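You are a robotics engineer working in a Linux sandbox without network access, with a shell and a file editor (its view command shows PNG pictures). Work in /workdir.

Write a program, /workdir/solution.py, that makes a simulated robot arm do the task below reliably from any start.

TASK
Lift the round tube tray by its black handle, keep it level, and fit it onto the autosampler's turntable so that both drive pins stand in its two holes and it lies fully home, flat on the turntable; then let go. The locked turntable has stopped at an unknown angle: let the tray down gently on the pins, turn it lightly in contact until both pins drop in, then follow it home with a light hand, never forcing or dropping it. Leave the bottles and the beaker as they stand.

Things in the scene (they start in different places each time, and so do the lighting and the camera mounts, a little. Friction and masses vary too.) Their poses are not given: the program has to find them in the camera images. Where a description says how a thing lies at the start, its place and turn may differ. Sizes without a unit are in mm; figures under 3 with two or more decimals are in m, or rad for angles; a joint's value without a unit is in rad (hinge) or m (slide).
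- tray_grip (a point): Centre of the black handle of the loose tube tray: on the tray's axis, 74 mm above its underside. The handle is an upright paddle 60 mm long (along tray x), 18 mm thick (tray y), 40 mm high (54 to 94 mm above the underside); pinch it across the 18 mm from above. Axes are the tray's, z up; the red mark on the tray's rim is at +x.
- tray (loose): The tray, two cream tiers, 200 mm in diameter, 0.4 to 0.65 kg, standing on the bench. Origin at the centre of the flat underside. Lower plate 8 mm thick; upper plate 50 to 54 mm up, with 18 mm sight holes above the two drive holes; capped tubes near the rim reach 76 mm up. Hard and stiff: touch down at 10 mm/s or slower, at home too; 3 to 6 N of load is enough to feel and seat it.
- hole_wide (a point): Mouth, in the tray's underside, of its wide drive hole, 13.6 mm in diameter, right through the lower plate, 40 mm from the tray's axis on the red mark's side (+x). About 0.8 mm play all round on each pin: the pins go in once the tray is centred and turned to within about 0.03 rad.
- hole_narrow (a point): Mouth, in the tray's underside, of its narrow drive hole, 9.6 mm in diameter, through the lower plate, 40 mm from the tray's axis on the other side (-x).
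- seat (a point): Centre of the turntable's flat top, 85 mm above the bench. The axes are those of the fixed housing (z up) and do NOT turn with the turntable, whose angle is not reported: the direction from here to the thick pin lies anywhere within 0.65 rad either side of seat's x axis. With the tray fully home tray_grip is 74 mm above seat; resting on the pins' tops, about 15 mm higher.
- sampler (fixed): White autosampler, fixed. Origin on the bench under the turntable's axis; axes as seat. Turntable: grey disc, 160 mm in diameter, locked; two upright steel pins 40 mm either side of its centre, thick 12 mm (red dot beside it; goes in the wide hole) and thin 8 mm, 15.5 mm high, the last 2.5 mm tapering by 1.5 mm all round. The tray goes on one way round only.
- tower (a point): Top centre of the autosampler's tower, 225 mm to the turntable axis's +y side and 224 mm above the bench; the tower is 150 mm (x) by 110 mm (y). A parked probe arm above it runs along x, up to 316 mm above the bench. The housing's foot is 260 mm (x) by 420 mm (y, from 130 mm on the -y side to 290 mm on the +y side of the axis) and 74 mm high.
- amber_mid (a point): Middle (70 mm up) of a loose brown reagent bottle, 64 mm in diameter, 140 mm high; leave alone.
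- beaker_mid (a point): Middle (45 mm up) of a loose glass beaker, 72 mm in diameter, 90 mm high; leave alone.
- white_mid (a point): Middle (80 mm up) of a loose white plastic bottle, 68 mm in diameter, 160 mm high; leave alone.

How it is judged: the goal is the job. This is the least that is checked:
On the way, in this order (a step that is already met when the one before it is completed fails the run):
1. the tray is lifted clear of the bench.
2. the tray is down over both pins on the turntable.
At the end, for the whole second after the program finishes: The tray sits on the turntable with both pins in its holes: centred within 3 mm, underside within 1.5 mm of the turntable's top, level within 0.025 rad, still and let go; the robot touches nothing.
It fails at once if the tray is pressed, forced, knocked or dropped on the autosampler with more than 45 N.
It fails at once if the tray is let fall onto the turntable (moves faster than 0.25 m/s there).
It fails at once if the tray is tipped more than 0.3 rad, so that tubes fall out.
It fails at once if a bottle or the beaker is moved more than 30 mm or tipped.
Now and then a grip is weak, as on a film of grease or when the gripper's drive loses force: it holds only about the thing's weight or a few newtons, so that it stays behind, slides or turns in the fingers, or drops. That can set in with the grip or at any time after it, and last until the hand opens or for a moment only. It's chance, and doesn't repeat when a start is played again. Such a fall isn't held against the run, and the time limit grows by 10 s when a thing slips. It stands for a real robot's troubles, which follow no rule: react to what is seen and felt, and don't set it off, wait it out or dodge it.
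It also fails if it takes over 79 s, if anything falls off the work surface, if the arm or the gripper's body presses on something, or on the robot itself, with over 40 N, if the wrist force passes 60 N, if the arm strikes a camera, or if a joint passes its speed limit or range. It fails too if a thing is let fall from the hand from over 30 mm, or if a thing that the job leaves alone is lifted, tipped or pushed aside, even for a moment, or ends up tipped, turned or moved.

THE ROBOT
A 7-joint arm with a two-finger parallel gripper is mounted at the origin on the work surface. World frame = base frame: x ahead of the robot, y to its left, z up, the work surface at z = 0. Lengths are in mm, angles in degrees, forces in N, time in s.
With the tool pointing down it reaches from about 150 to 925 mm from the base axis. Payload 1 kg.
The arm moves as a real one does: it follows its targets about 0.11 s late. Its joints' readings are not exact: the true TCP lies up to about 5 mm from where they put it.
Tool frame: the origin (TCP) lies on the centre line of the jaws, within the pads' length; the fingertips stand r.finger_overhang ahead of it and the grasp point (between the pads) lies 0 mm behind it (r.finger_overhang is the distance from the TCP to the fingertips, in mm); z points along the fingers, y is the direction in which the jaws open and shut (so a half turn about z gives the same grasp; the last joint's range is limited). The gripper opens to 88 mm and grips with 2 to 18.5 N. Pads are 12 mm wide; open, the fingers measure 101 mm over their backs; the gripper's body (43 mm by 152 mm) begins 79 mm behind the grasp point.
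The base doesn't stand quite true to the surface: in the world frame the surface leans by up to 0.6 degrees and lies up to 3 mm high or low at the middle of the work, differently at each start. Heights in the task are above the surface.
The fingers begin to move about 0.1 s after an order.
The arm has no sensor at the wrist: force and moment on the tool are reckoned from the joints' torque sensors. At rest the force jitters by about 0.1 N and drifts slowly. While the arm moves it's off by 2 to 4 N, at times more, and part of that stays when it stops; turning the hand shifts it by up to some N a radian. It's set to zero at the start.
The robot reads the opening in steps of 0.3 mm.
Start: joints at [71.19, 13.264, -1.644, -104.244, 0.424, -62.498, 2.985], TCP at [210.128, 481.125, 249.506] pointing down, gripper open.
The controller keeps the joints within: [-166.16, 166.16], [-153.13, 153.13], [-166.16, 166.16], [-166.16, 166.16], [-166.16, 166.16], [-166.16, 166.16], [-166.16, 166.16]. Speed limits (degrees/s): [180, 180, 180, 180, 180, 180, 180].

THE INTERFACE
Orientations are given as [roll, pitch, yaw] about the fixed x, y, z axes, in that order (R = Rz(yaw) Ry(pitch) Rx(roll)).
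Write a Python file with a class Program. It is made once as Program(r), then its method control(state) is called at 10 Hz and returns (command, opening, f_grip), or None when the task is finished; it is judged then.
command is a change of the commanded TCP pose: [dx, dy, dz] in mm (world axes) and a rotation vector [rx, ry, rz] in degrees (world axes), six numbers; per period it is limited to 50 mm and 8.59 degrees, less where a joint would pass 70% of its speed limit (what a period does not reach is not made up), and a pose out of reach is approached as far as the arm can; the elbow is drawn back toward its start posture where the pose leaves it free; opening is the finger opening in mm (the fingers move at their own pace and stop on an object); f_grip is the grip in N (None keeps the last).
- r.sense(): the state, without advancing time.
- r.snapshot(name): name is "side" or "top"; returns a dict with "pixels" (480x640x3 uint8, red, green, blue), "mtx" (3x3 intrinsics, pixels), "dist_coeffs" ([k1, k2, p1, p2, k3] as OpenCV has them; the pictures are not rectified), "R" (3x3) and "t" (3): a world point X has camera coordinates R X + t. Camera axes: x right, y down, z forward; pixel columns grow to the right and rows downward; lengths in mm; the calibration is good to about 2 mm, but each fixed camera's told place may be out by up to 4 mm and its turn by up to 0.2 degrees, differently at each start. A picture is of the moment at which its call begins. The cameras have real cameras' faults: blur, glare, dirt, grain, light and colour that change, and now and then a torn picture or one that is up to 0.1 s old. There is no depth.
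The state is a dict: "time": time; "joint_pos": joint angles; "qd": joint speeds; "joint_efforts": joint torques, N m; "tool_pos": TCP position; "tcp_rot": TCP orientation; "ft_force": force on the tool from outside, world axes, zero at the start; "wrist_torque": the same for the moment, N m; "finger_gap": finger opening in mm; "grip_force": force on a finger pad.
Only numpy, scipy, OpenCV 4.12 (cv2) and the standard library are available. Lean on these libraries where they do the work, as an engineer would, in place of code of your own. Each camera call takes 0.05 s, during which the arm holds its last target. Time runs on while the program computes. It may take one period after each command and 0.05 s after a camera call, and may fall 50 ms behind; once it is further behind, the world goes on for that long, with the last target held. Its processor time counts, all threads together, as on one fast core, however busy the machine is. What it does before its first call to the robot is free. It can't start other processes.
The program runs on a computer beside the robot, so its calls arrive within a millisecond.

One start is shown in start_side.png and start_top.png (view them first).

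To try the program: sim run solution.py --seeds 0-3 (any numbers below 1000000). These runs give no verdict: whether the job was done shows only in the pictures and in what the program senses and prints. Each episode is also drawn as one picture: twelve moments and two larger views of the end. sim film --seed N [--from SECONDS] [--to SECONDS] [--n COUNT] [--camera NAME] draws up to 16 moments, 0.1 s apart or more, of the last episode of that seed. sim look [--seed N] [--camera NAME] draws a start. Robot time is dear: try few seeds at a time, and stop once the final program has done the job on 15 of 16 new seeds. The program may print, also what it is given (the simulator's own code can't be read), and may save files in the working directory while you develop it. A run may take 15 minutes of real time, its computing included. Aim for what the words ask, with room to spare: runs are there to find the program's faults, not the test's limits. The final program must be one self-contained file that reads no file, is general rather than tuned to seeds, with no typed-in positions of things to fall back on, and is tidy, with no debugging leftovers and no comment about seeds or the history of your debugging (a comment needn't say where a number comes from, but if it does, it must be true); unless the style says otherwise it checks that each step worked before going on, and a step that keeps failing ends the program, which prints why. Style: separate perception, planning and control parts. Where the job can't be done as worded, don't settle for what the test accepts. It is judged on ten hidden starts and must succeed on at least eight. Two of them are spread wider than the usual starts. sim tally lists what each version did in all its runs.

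View /workdir/start_side.png

View /workdir/start_top.png

```bash
cd /workdir; ls -la; sim --help; sim run --help; sim look --help; sim film --help; nproc; python3 -V
```

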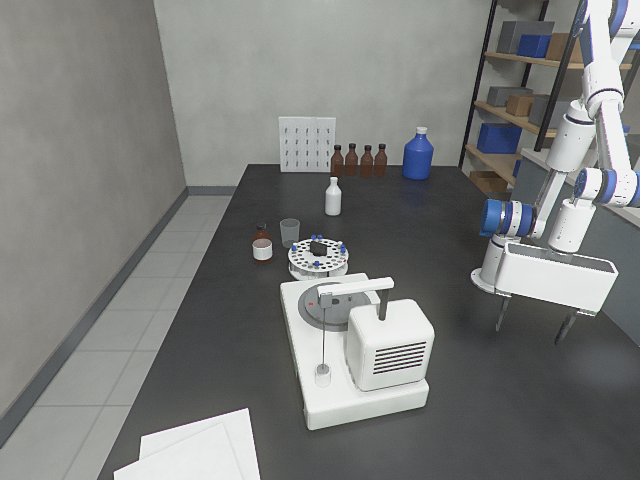

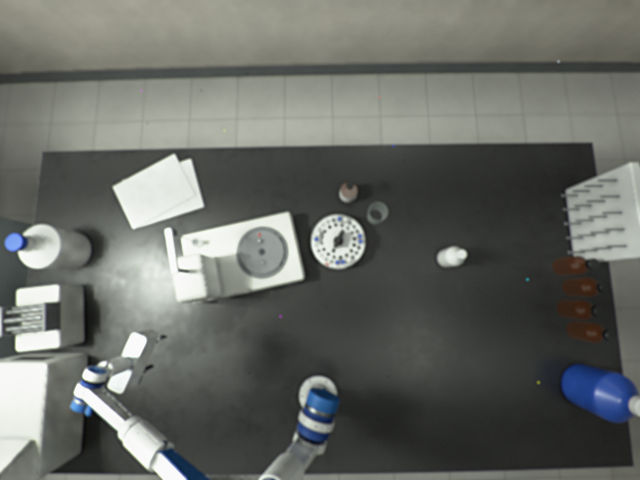

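```text
total 816
drwxr-xr-x  3 agent agent   4096 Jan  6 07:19 .
drwxr-xr-x 23 root  root    4096 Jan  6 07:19 ..
drwxr-xr-x  2 agent agent   4096 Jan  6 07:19 pics
-rw-r--r--  1 agent agent 458718 Jan  1  1970 start_side.png
-rw-r--r--  1 agent agent 363717 Jan  1  1970 start_top.png
usage: sim [-h] {run,look,film,tally} ...

positional arguments:
  {run,look,film,tally}

options:
  -h, --help            show this help message and exit
usage: sim run [-h] [--seeds SEEDS] [--film] program

positional arguments:
  program

options:
  -h, --help     show this help message and exit
  --seeds SEEDS
  --film
usage: sim look [-h] [--seed SEED] [--camera CAMERA]

options:
  -h, --help       show this help message and exit
  --seed SEED
  --camera CAMERA
usage: sim film [-h] [--seed SEED] [--from START] [--to STOP] [--n N]
                [--camera CAMERA]

options:
  -h, --help       show this help message and exit
  --seed SEED
  --from START
  --to STOP
  --n N
  --camera CAMERA
4
Python 3.13.15
```

```bash
cd /workdir; mkdir -p data; cat > grab.py <<'E'
import numpy as np, pickle, time, os
class Program:
    def __init__(s,r):
        s.r=r
        print([a for a in dir(r) if not a.startswith('_')], r.finger_overhang)
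        s.d={'side':[],'top':[]}; s.n=0
    def control(s,st):
        if s.n==0: print(st)
        s.n+=1
        for c in s.d: s.d[c].append(s.r.snapshot(c))
        if s.n>=5:
            k=len(os.listdir('/workdir/data'))
            pickle.dump(s.d,open('/workdir/data/g%03d_%d.pkl'%(k,os.getpid()),'wb'))
            for c in s.d: print({k:v for k,v in s.d[c][0].items() if k!='pixels'})
            return None
        return [0]*6,88,None
E
sim run grab.py --seeds 0-1; ls data pics; sim look --seed 2; sim tally
```

```text
seed 0: ran (2.2 s)
  peaks (forces smoothed over 0.04 s; joint_speed as a share of its limit): {'wrist_N': 0.01, 'joint_speed': 0.0}
  printed:
    ['PlanningError', 'finger_overhang', 'sense', 'snapshot'] 11.0
    {'time': 0.0, 'joint_pos': array([  71.18933499,   13.26401474,   -1.63890298, -104.29618836,
              0.43489722,  -62.49327739,    2.98649112]), 'qd': array([-0.07551862, -0.03797204, -0.05221058,  0.01595794,  0.0334156 ,
            0.09957729,  0.01335731]), 'joint_efforts': array([ -0.07542514, -13.34152302,  -0.35821206,   5.82323067,
            -0.22640773,   0.01610023,   0.06040287]), 'tool_pos': array([209.9021889 , 480.76555238, 249.12713492]), 'tcp_rot': array([-1.79992905e+02,  4.80378610e-02,  6.64064640e+01]), 'ft_force': array([0., 0., 0.]), 'wrist_torque': array([-0.00287144, -0.00185735, -0.0043191 ]), 'grip_force': 0.0, 'finger_gap': 88.11}
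    {'mtx': array([[366.18,   0.  , 321.49],
           [  0.  , 366.23, 235.12],
           [  0.  ,   0.  ,   1.  ]]), 'dist_coeffs': array([-0.03299,  0.0374 ,  0.00034, -0.00014, -0.01302]), 'R': array([[-0.99966243,  0.01951634,  0.01715026],
           [-0.00595057,  0.47057143, -0.88234184],
           [-0.0252905 , -0.88214604, -0.47029645]]), 't': array([ 572.56061124,  164.9190955 , 1175.16133857])}
    {'mtx': array([[334.        ,   0.        , 324.92857143],
           [  0.        , 334.        , 240.92857143],
           [  0.        ,   0.        ,   1.        ]]), 'dist_coeffs': array([-0.0207,  0.    ,  0.    ,  0.    ,  0.    ]), 'R': array([[-0.00587521, -0.99997608, -0.00364875],
           [-0.98325769,  0.00644146, -0.18210665],
           [ 0.1821258 ,  0.00251774, -0.98327201]]), 't': array([ -60.56641112,  589.12091454, 1185.26652268])}
seed 1: ran (2.2 s)
  peaks (forces smoothed over 0.04 s; joint_speed as a share of its limit): {'wrist_N': 0.01, 'joint_speed': 0.0}
  printed:
    ['PlanningError', 'finger_overhang', 'sense', 'snapshot'] 11.0
    {'time': 0.0, 'joint_pos': array([  71.19059597,   13.26507709,   -1.63988329, -104.24689907,
              0.43552037,  -62.51096702,    2.98473797]), 'qd': array([-0.05895594, -0.0101511 ,  0.08396891,  0.07901508,  0.02372322,
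            0.01538019,  0.04693697]), 'joint_efforts': array([ -0.14582014, -13.12746107,  -0.35147928,   6.71723417,
            -0.1741858 ,   0.05688011,   0.05937362]), 'tool_pos': array([210.01099231, 481.08130665, 249.46709818]), 'tcp_rot': array([-1.79990846e+02,  1.75599616e-02,  6.64085637e+01]), 'ft_force': array([0., 0., 0.]), 'wrist_torque': array([ 0.00426214, -0.00975157,  0.0028851 ]), 'grip_force': 0.0, 'finger_gap': 88.11}
    {'mtx': array([[366.18,   0.  , 321.49],
           [  0.  , 366.23, 235.12],
           [  0.  ,   0.  ,   1.  ]]), 'dist_coeffs': array([-0.03299,  0.0374 ,  0.00034, -0.00014, -0.01302]), 'R': array([[-0.99901105,  0.042746  , -0.01223506],
           [ 0.03097975,  0.47181356, -0.88115392],
           [-0.03189314, -0.88066154, -0.47267122]]), 't': array([ 574.41984369,  136.77701485, 1199.14802637])}
    {'mtx': array([[334.        ,   0.        , 324.92857143],
           [  0.        , 334.        , 240.92857143],
           [  0.        ,   0.        ,   1.        ]]), 'dist_coeffs': array([-0.0207,  0.    ,  0.    ,  0.    ,  0.    ]), 'R': array([[-0.02024994, -0.99979401, -0.00137166],
           [-0.98323556,  0.02016319, -0.18122161],
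           [ 0.18121193, -0.00232106, -0.98344133]]), 't': array([ -41.02485556,  587.26922608, 1208.42419738])}
seed 0 drawn, picture: /workdir/pics/film_2_0.png
seed 1 drawn, picture: /workdir/pics/film_2_1.png
2 run
data:
g000_861.pkl
g001_862.pkl

pics:
film_2_0.png
film_2_1.png
picture: /workdir/pics/look_1.png
version 1, grab.py: 2 runs, on seeds 0-1; peak wrist force 0 N, highest fall 0 mm, largest shift of a thing to be left alone 0 mm
The program as it stands hasn't run.
```

```bash
cd /workdir; cat > v.py <<'E'
import pickle,glob,cv2,numpy as np
rows=[]
for f in sorted(glob.glob('data/g*.pkl')):
    d=pickle.load(open(f,'rb'))
    row=[]
    for c in ('top','side'):
        s=d[c][0]
        im=np.median([x['pixels'] for x in d[c]],0).astype(np.uint8)
        p=s['R']@np.array([500,20,60.])+s['t']; p=s['mtx']@p; u,v=(p[:2]/p[2]).astype(int)
        print(-s['R'].T@s['t'])
        row.append(cv2.resize(im[v-70:v+70,u-95:u+95,::-1],None,fx=5,fy=5,interpolation=cv2.INTER_CUBIC))
    rows.append(np.hstack(row))
cv2.imwrite('v.png',np.vstack(rows))
E
python3 v.py
```

View /workdir/v.png

View /workdir/pics/look_1.png

View /workdir/pics/film_2_1.png

```text
[ 363.03421349  -67.34396162 1272.50124659]
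[603.06911851 947.8834202  688.36966324]
[ 357.61235156  -50.05280032 1294.7838996 ]
[607.8590482  966.95614578 694.35242308]
```

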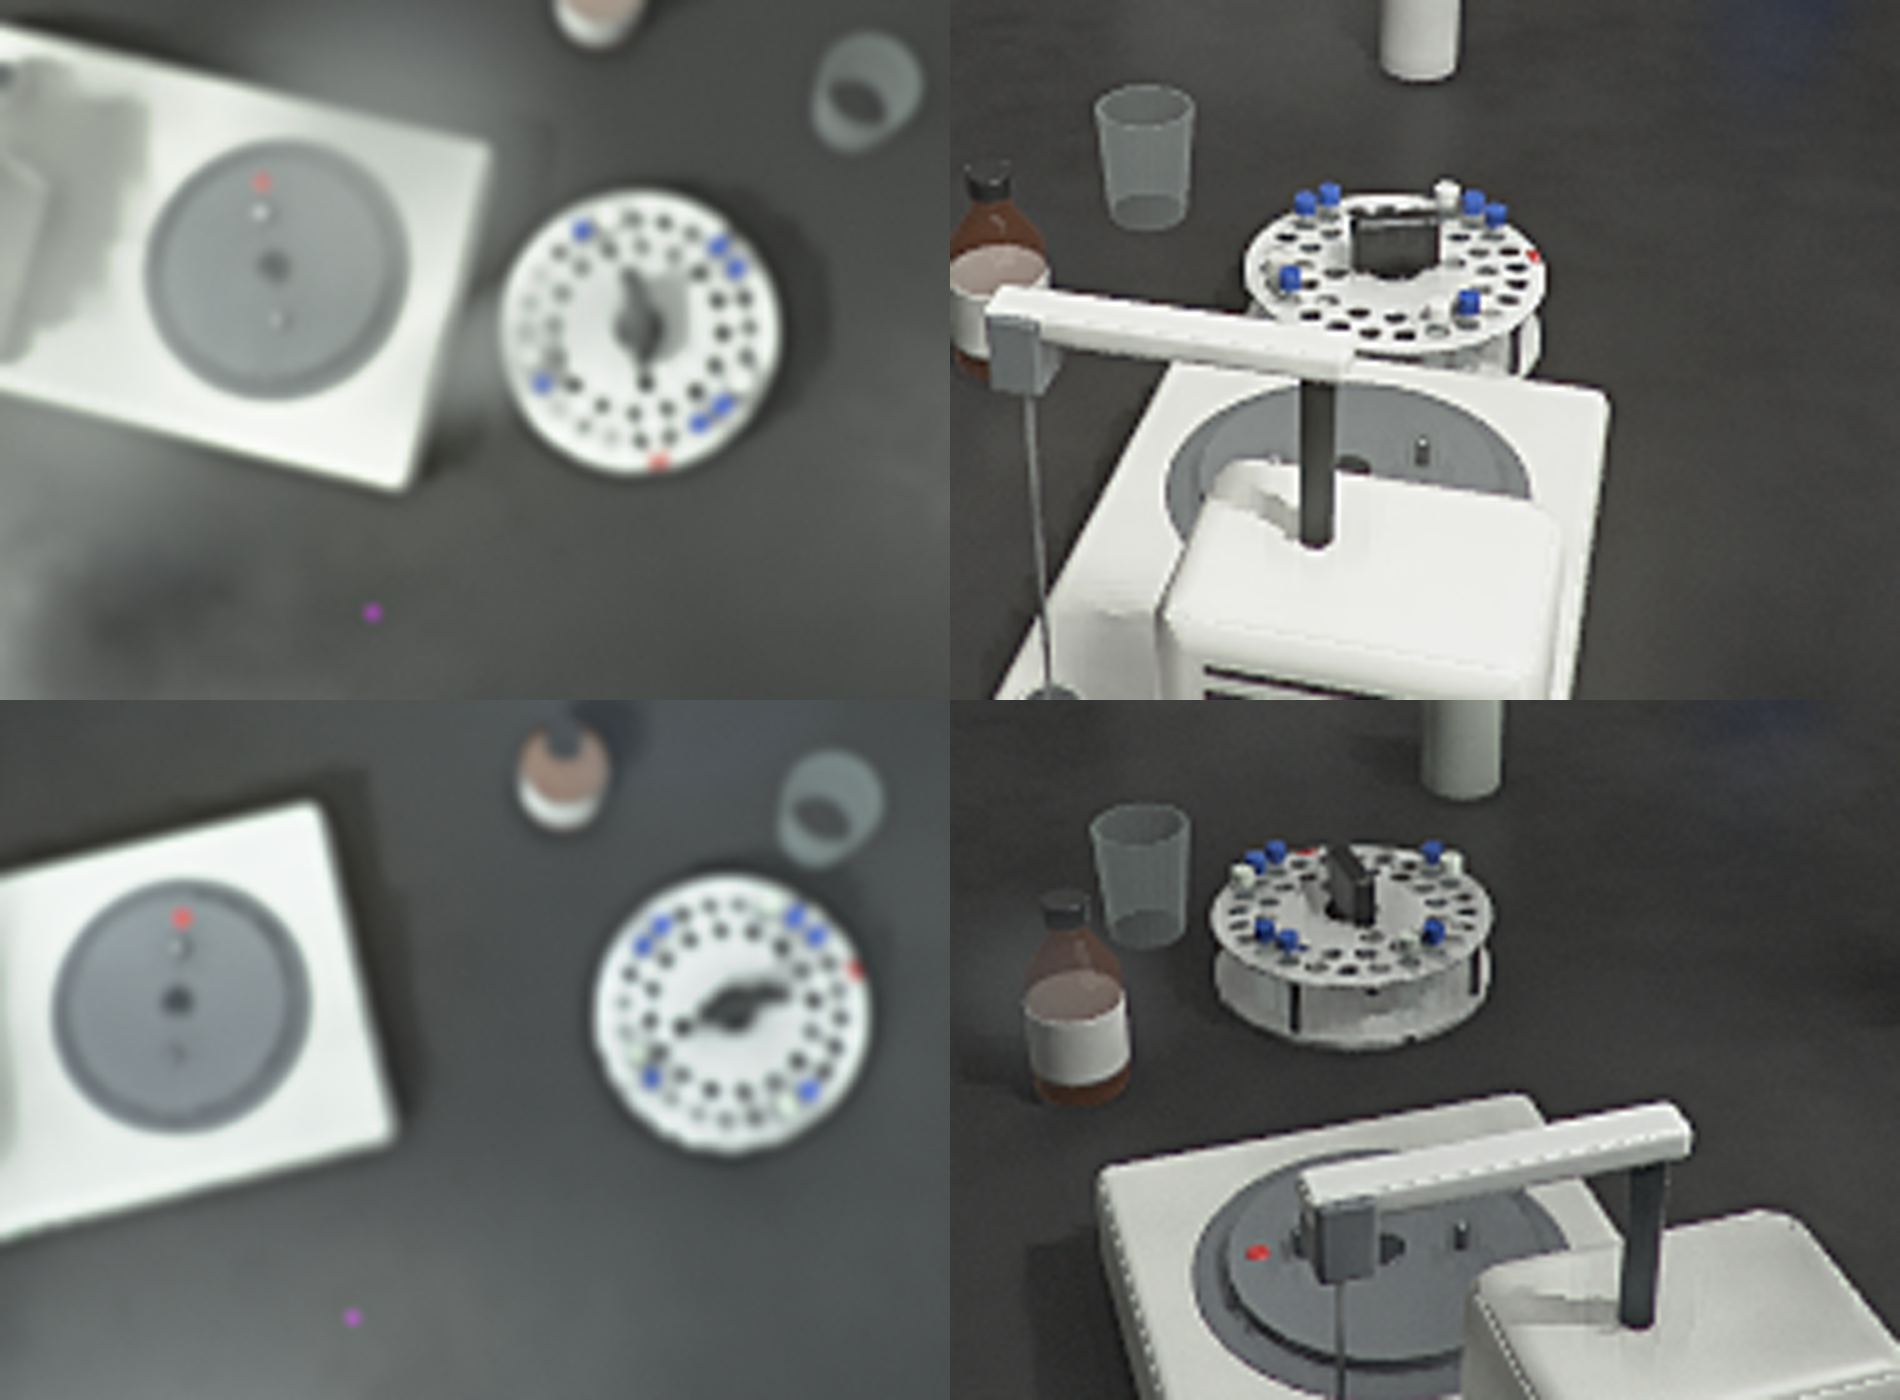

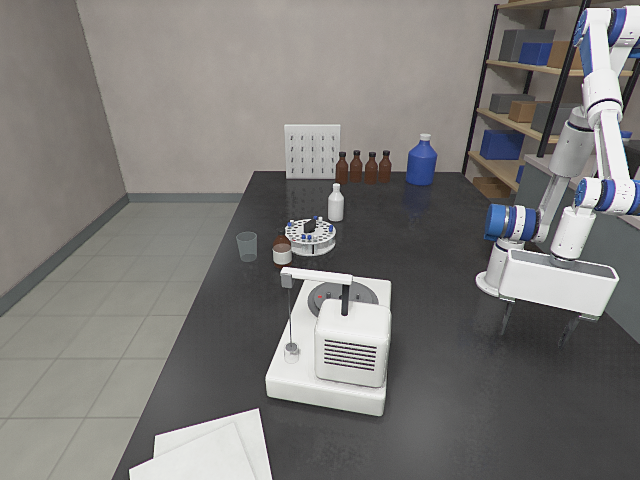

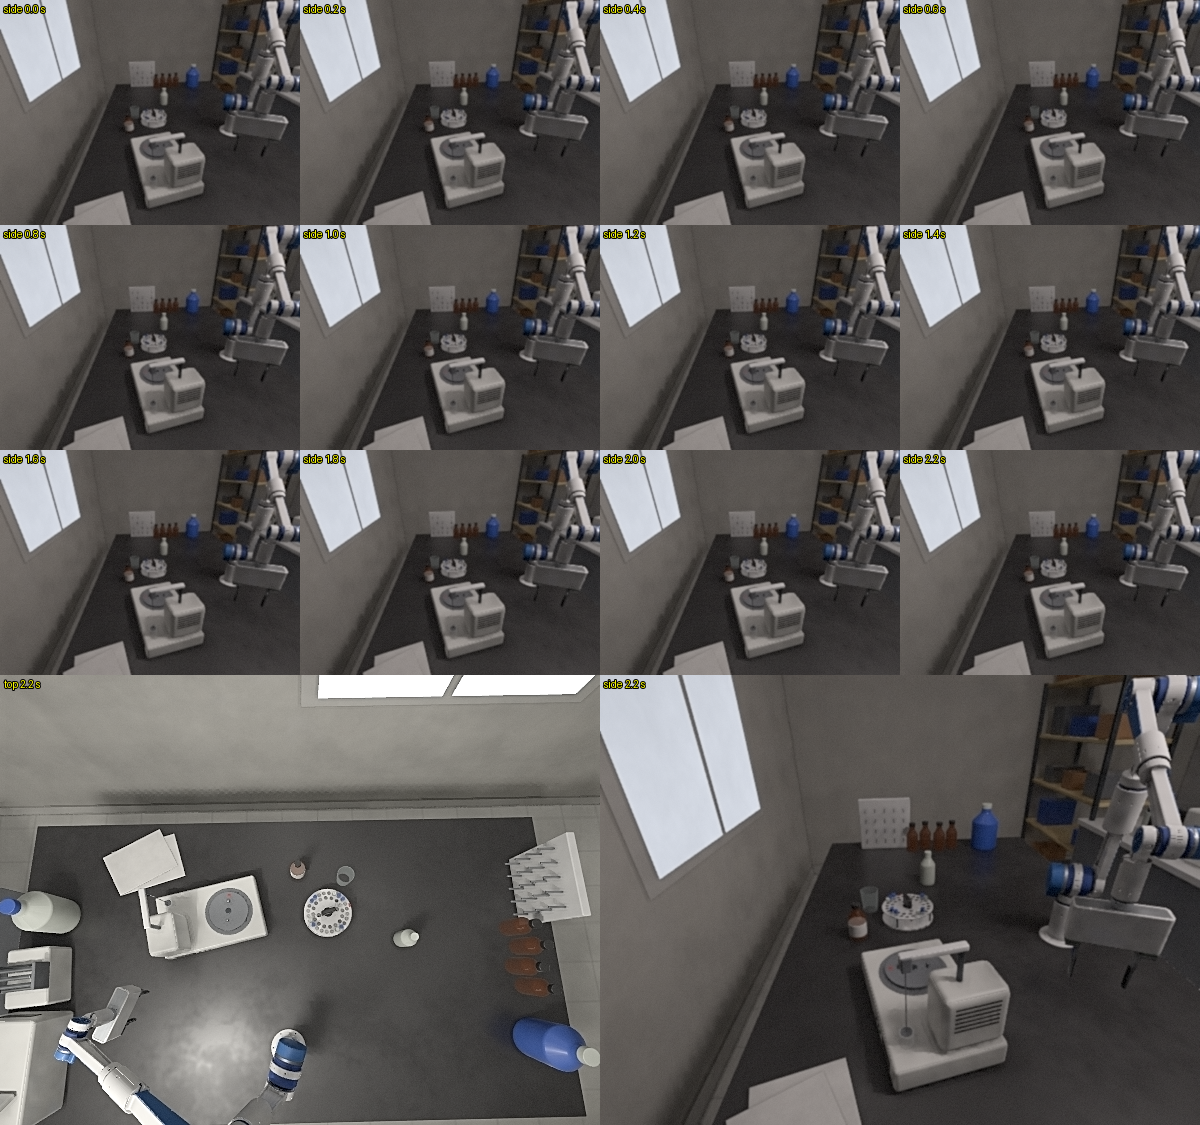

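```bash
cd /workdir; for s in 2 3 4 5 6 7 8 9 10; do sim look --seed $s --camera top; done | awk '{print $2}' > l.txt; python3 -c "
import cv2,numpy as np
ims=[cv2.imread(f.strip()) for f in open('l.txt')]
cv2.imwrite('v.png',np.vstack([np.hstack(ims[i:i+3]) for i in (0,3,6)]))"
sim run grab.py --seeds 2-5 | grep -c ran
```

View /workdir/v.png

```text
4
```

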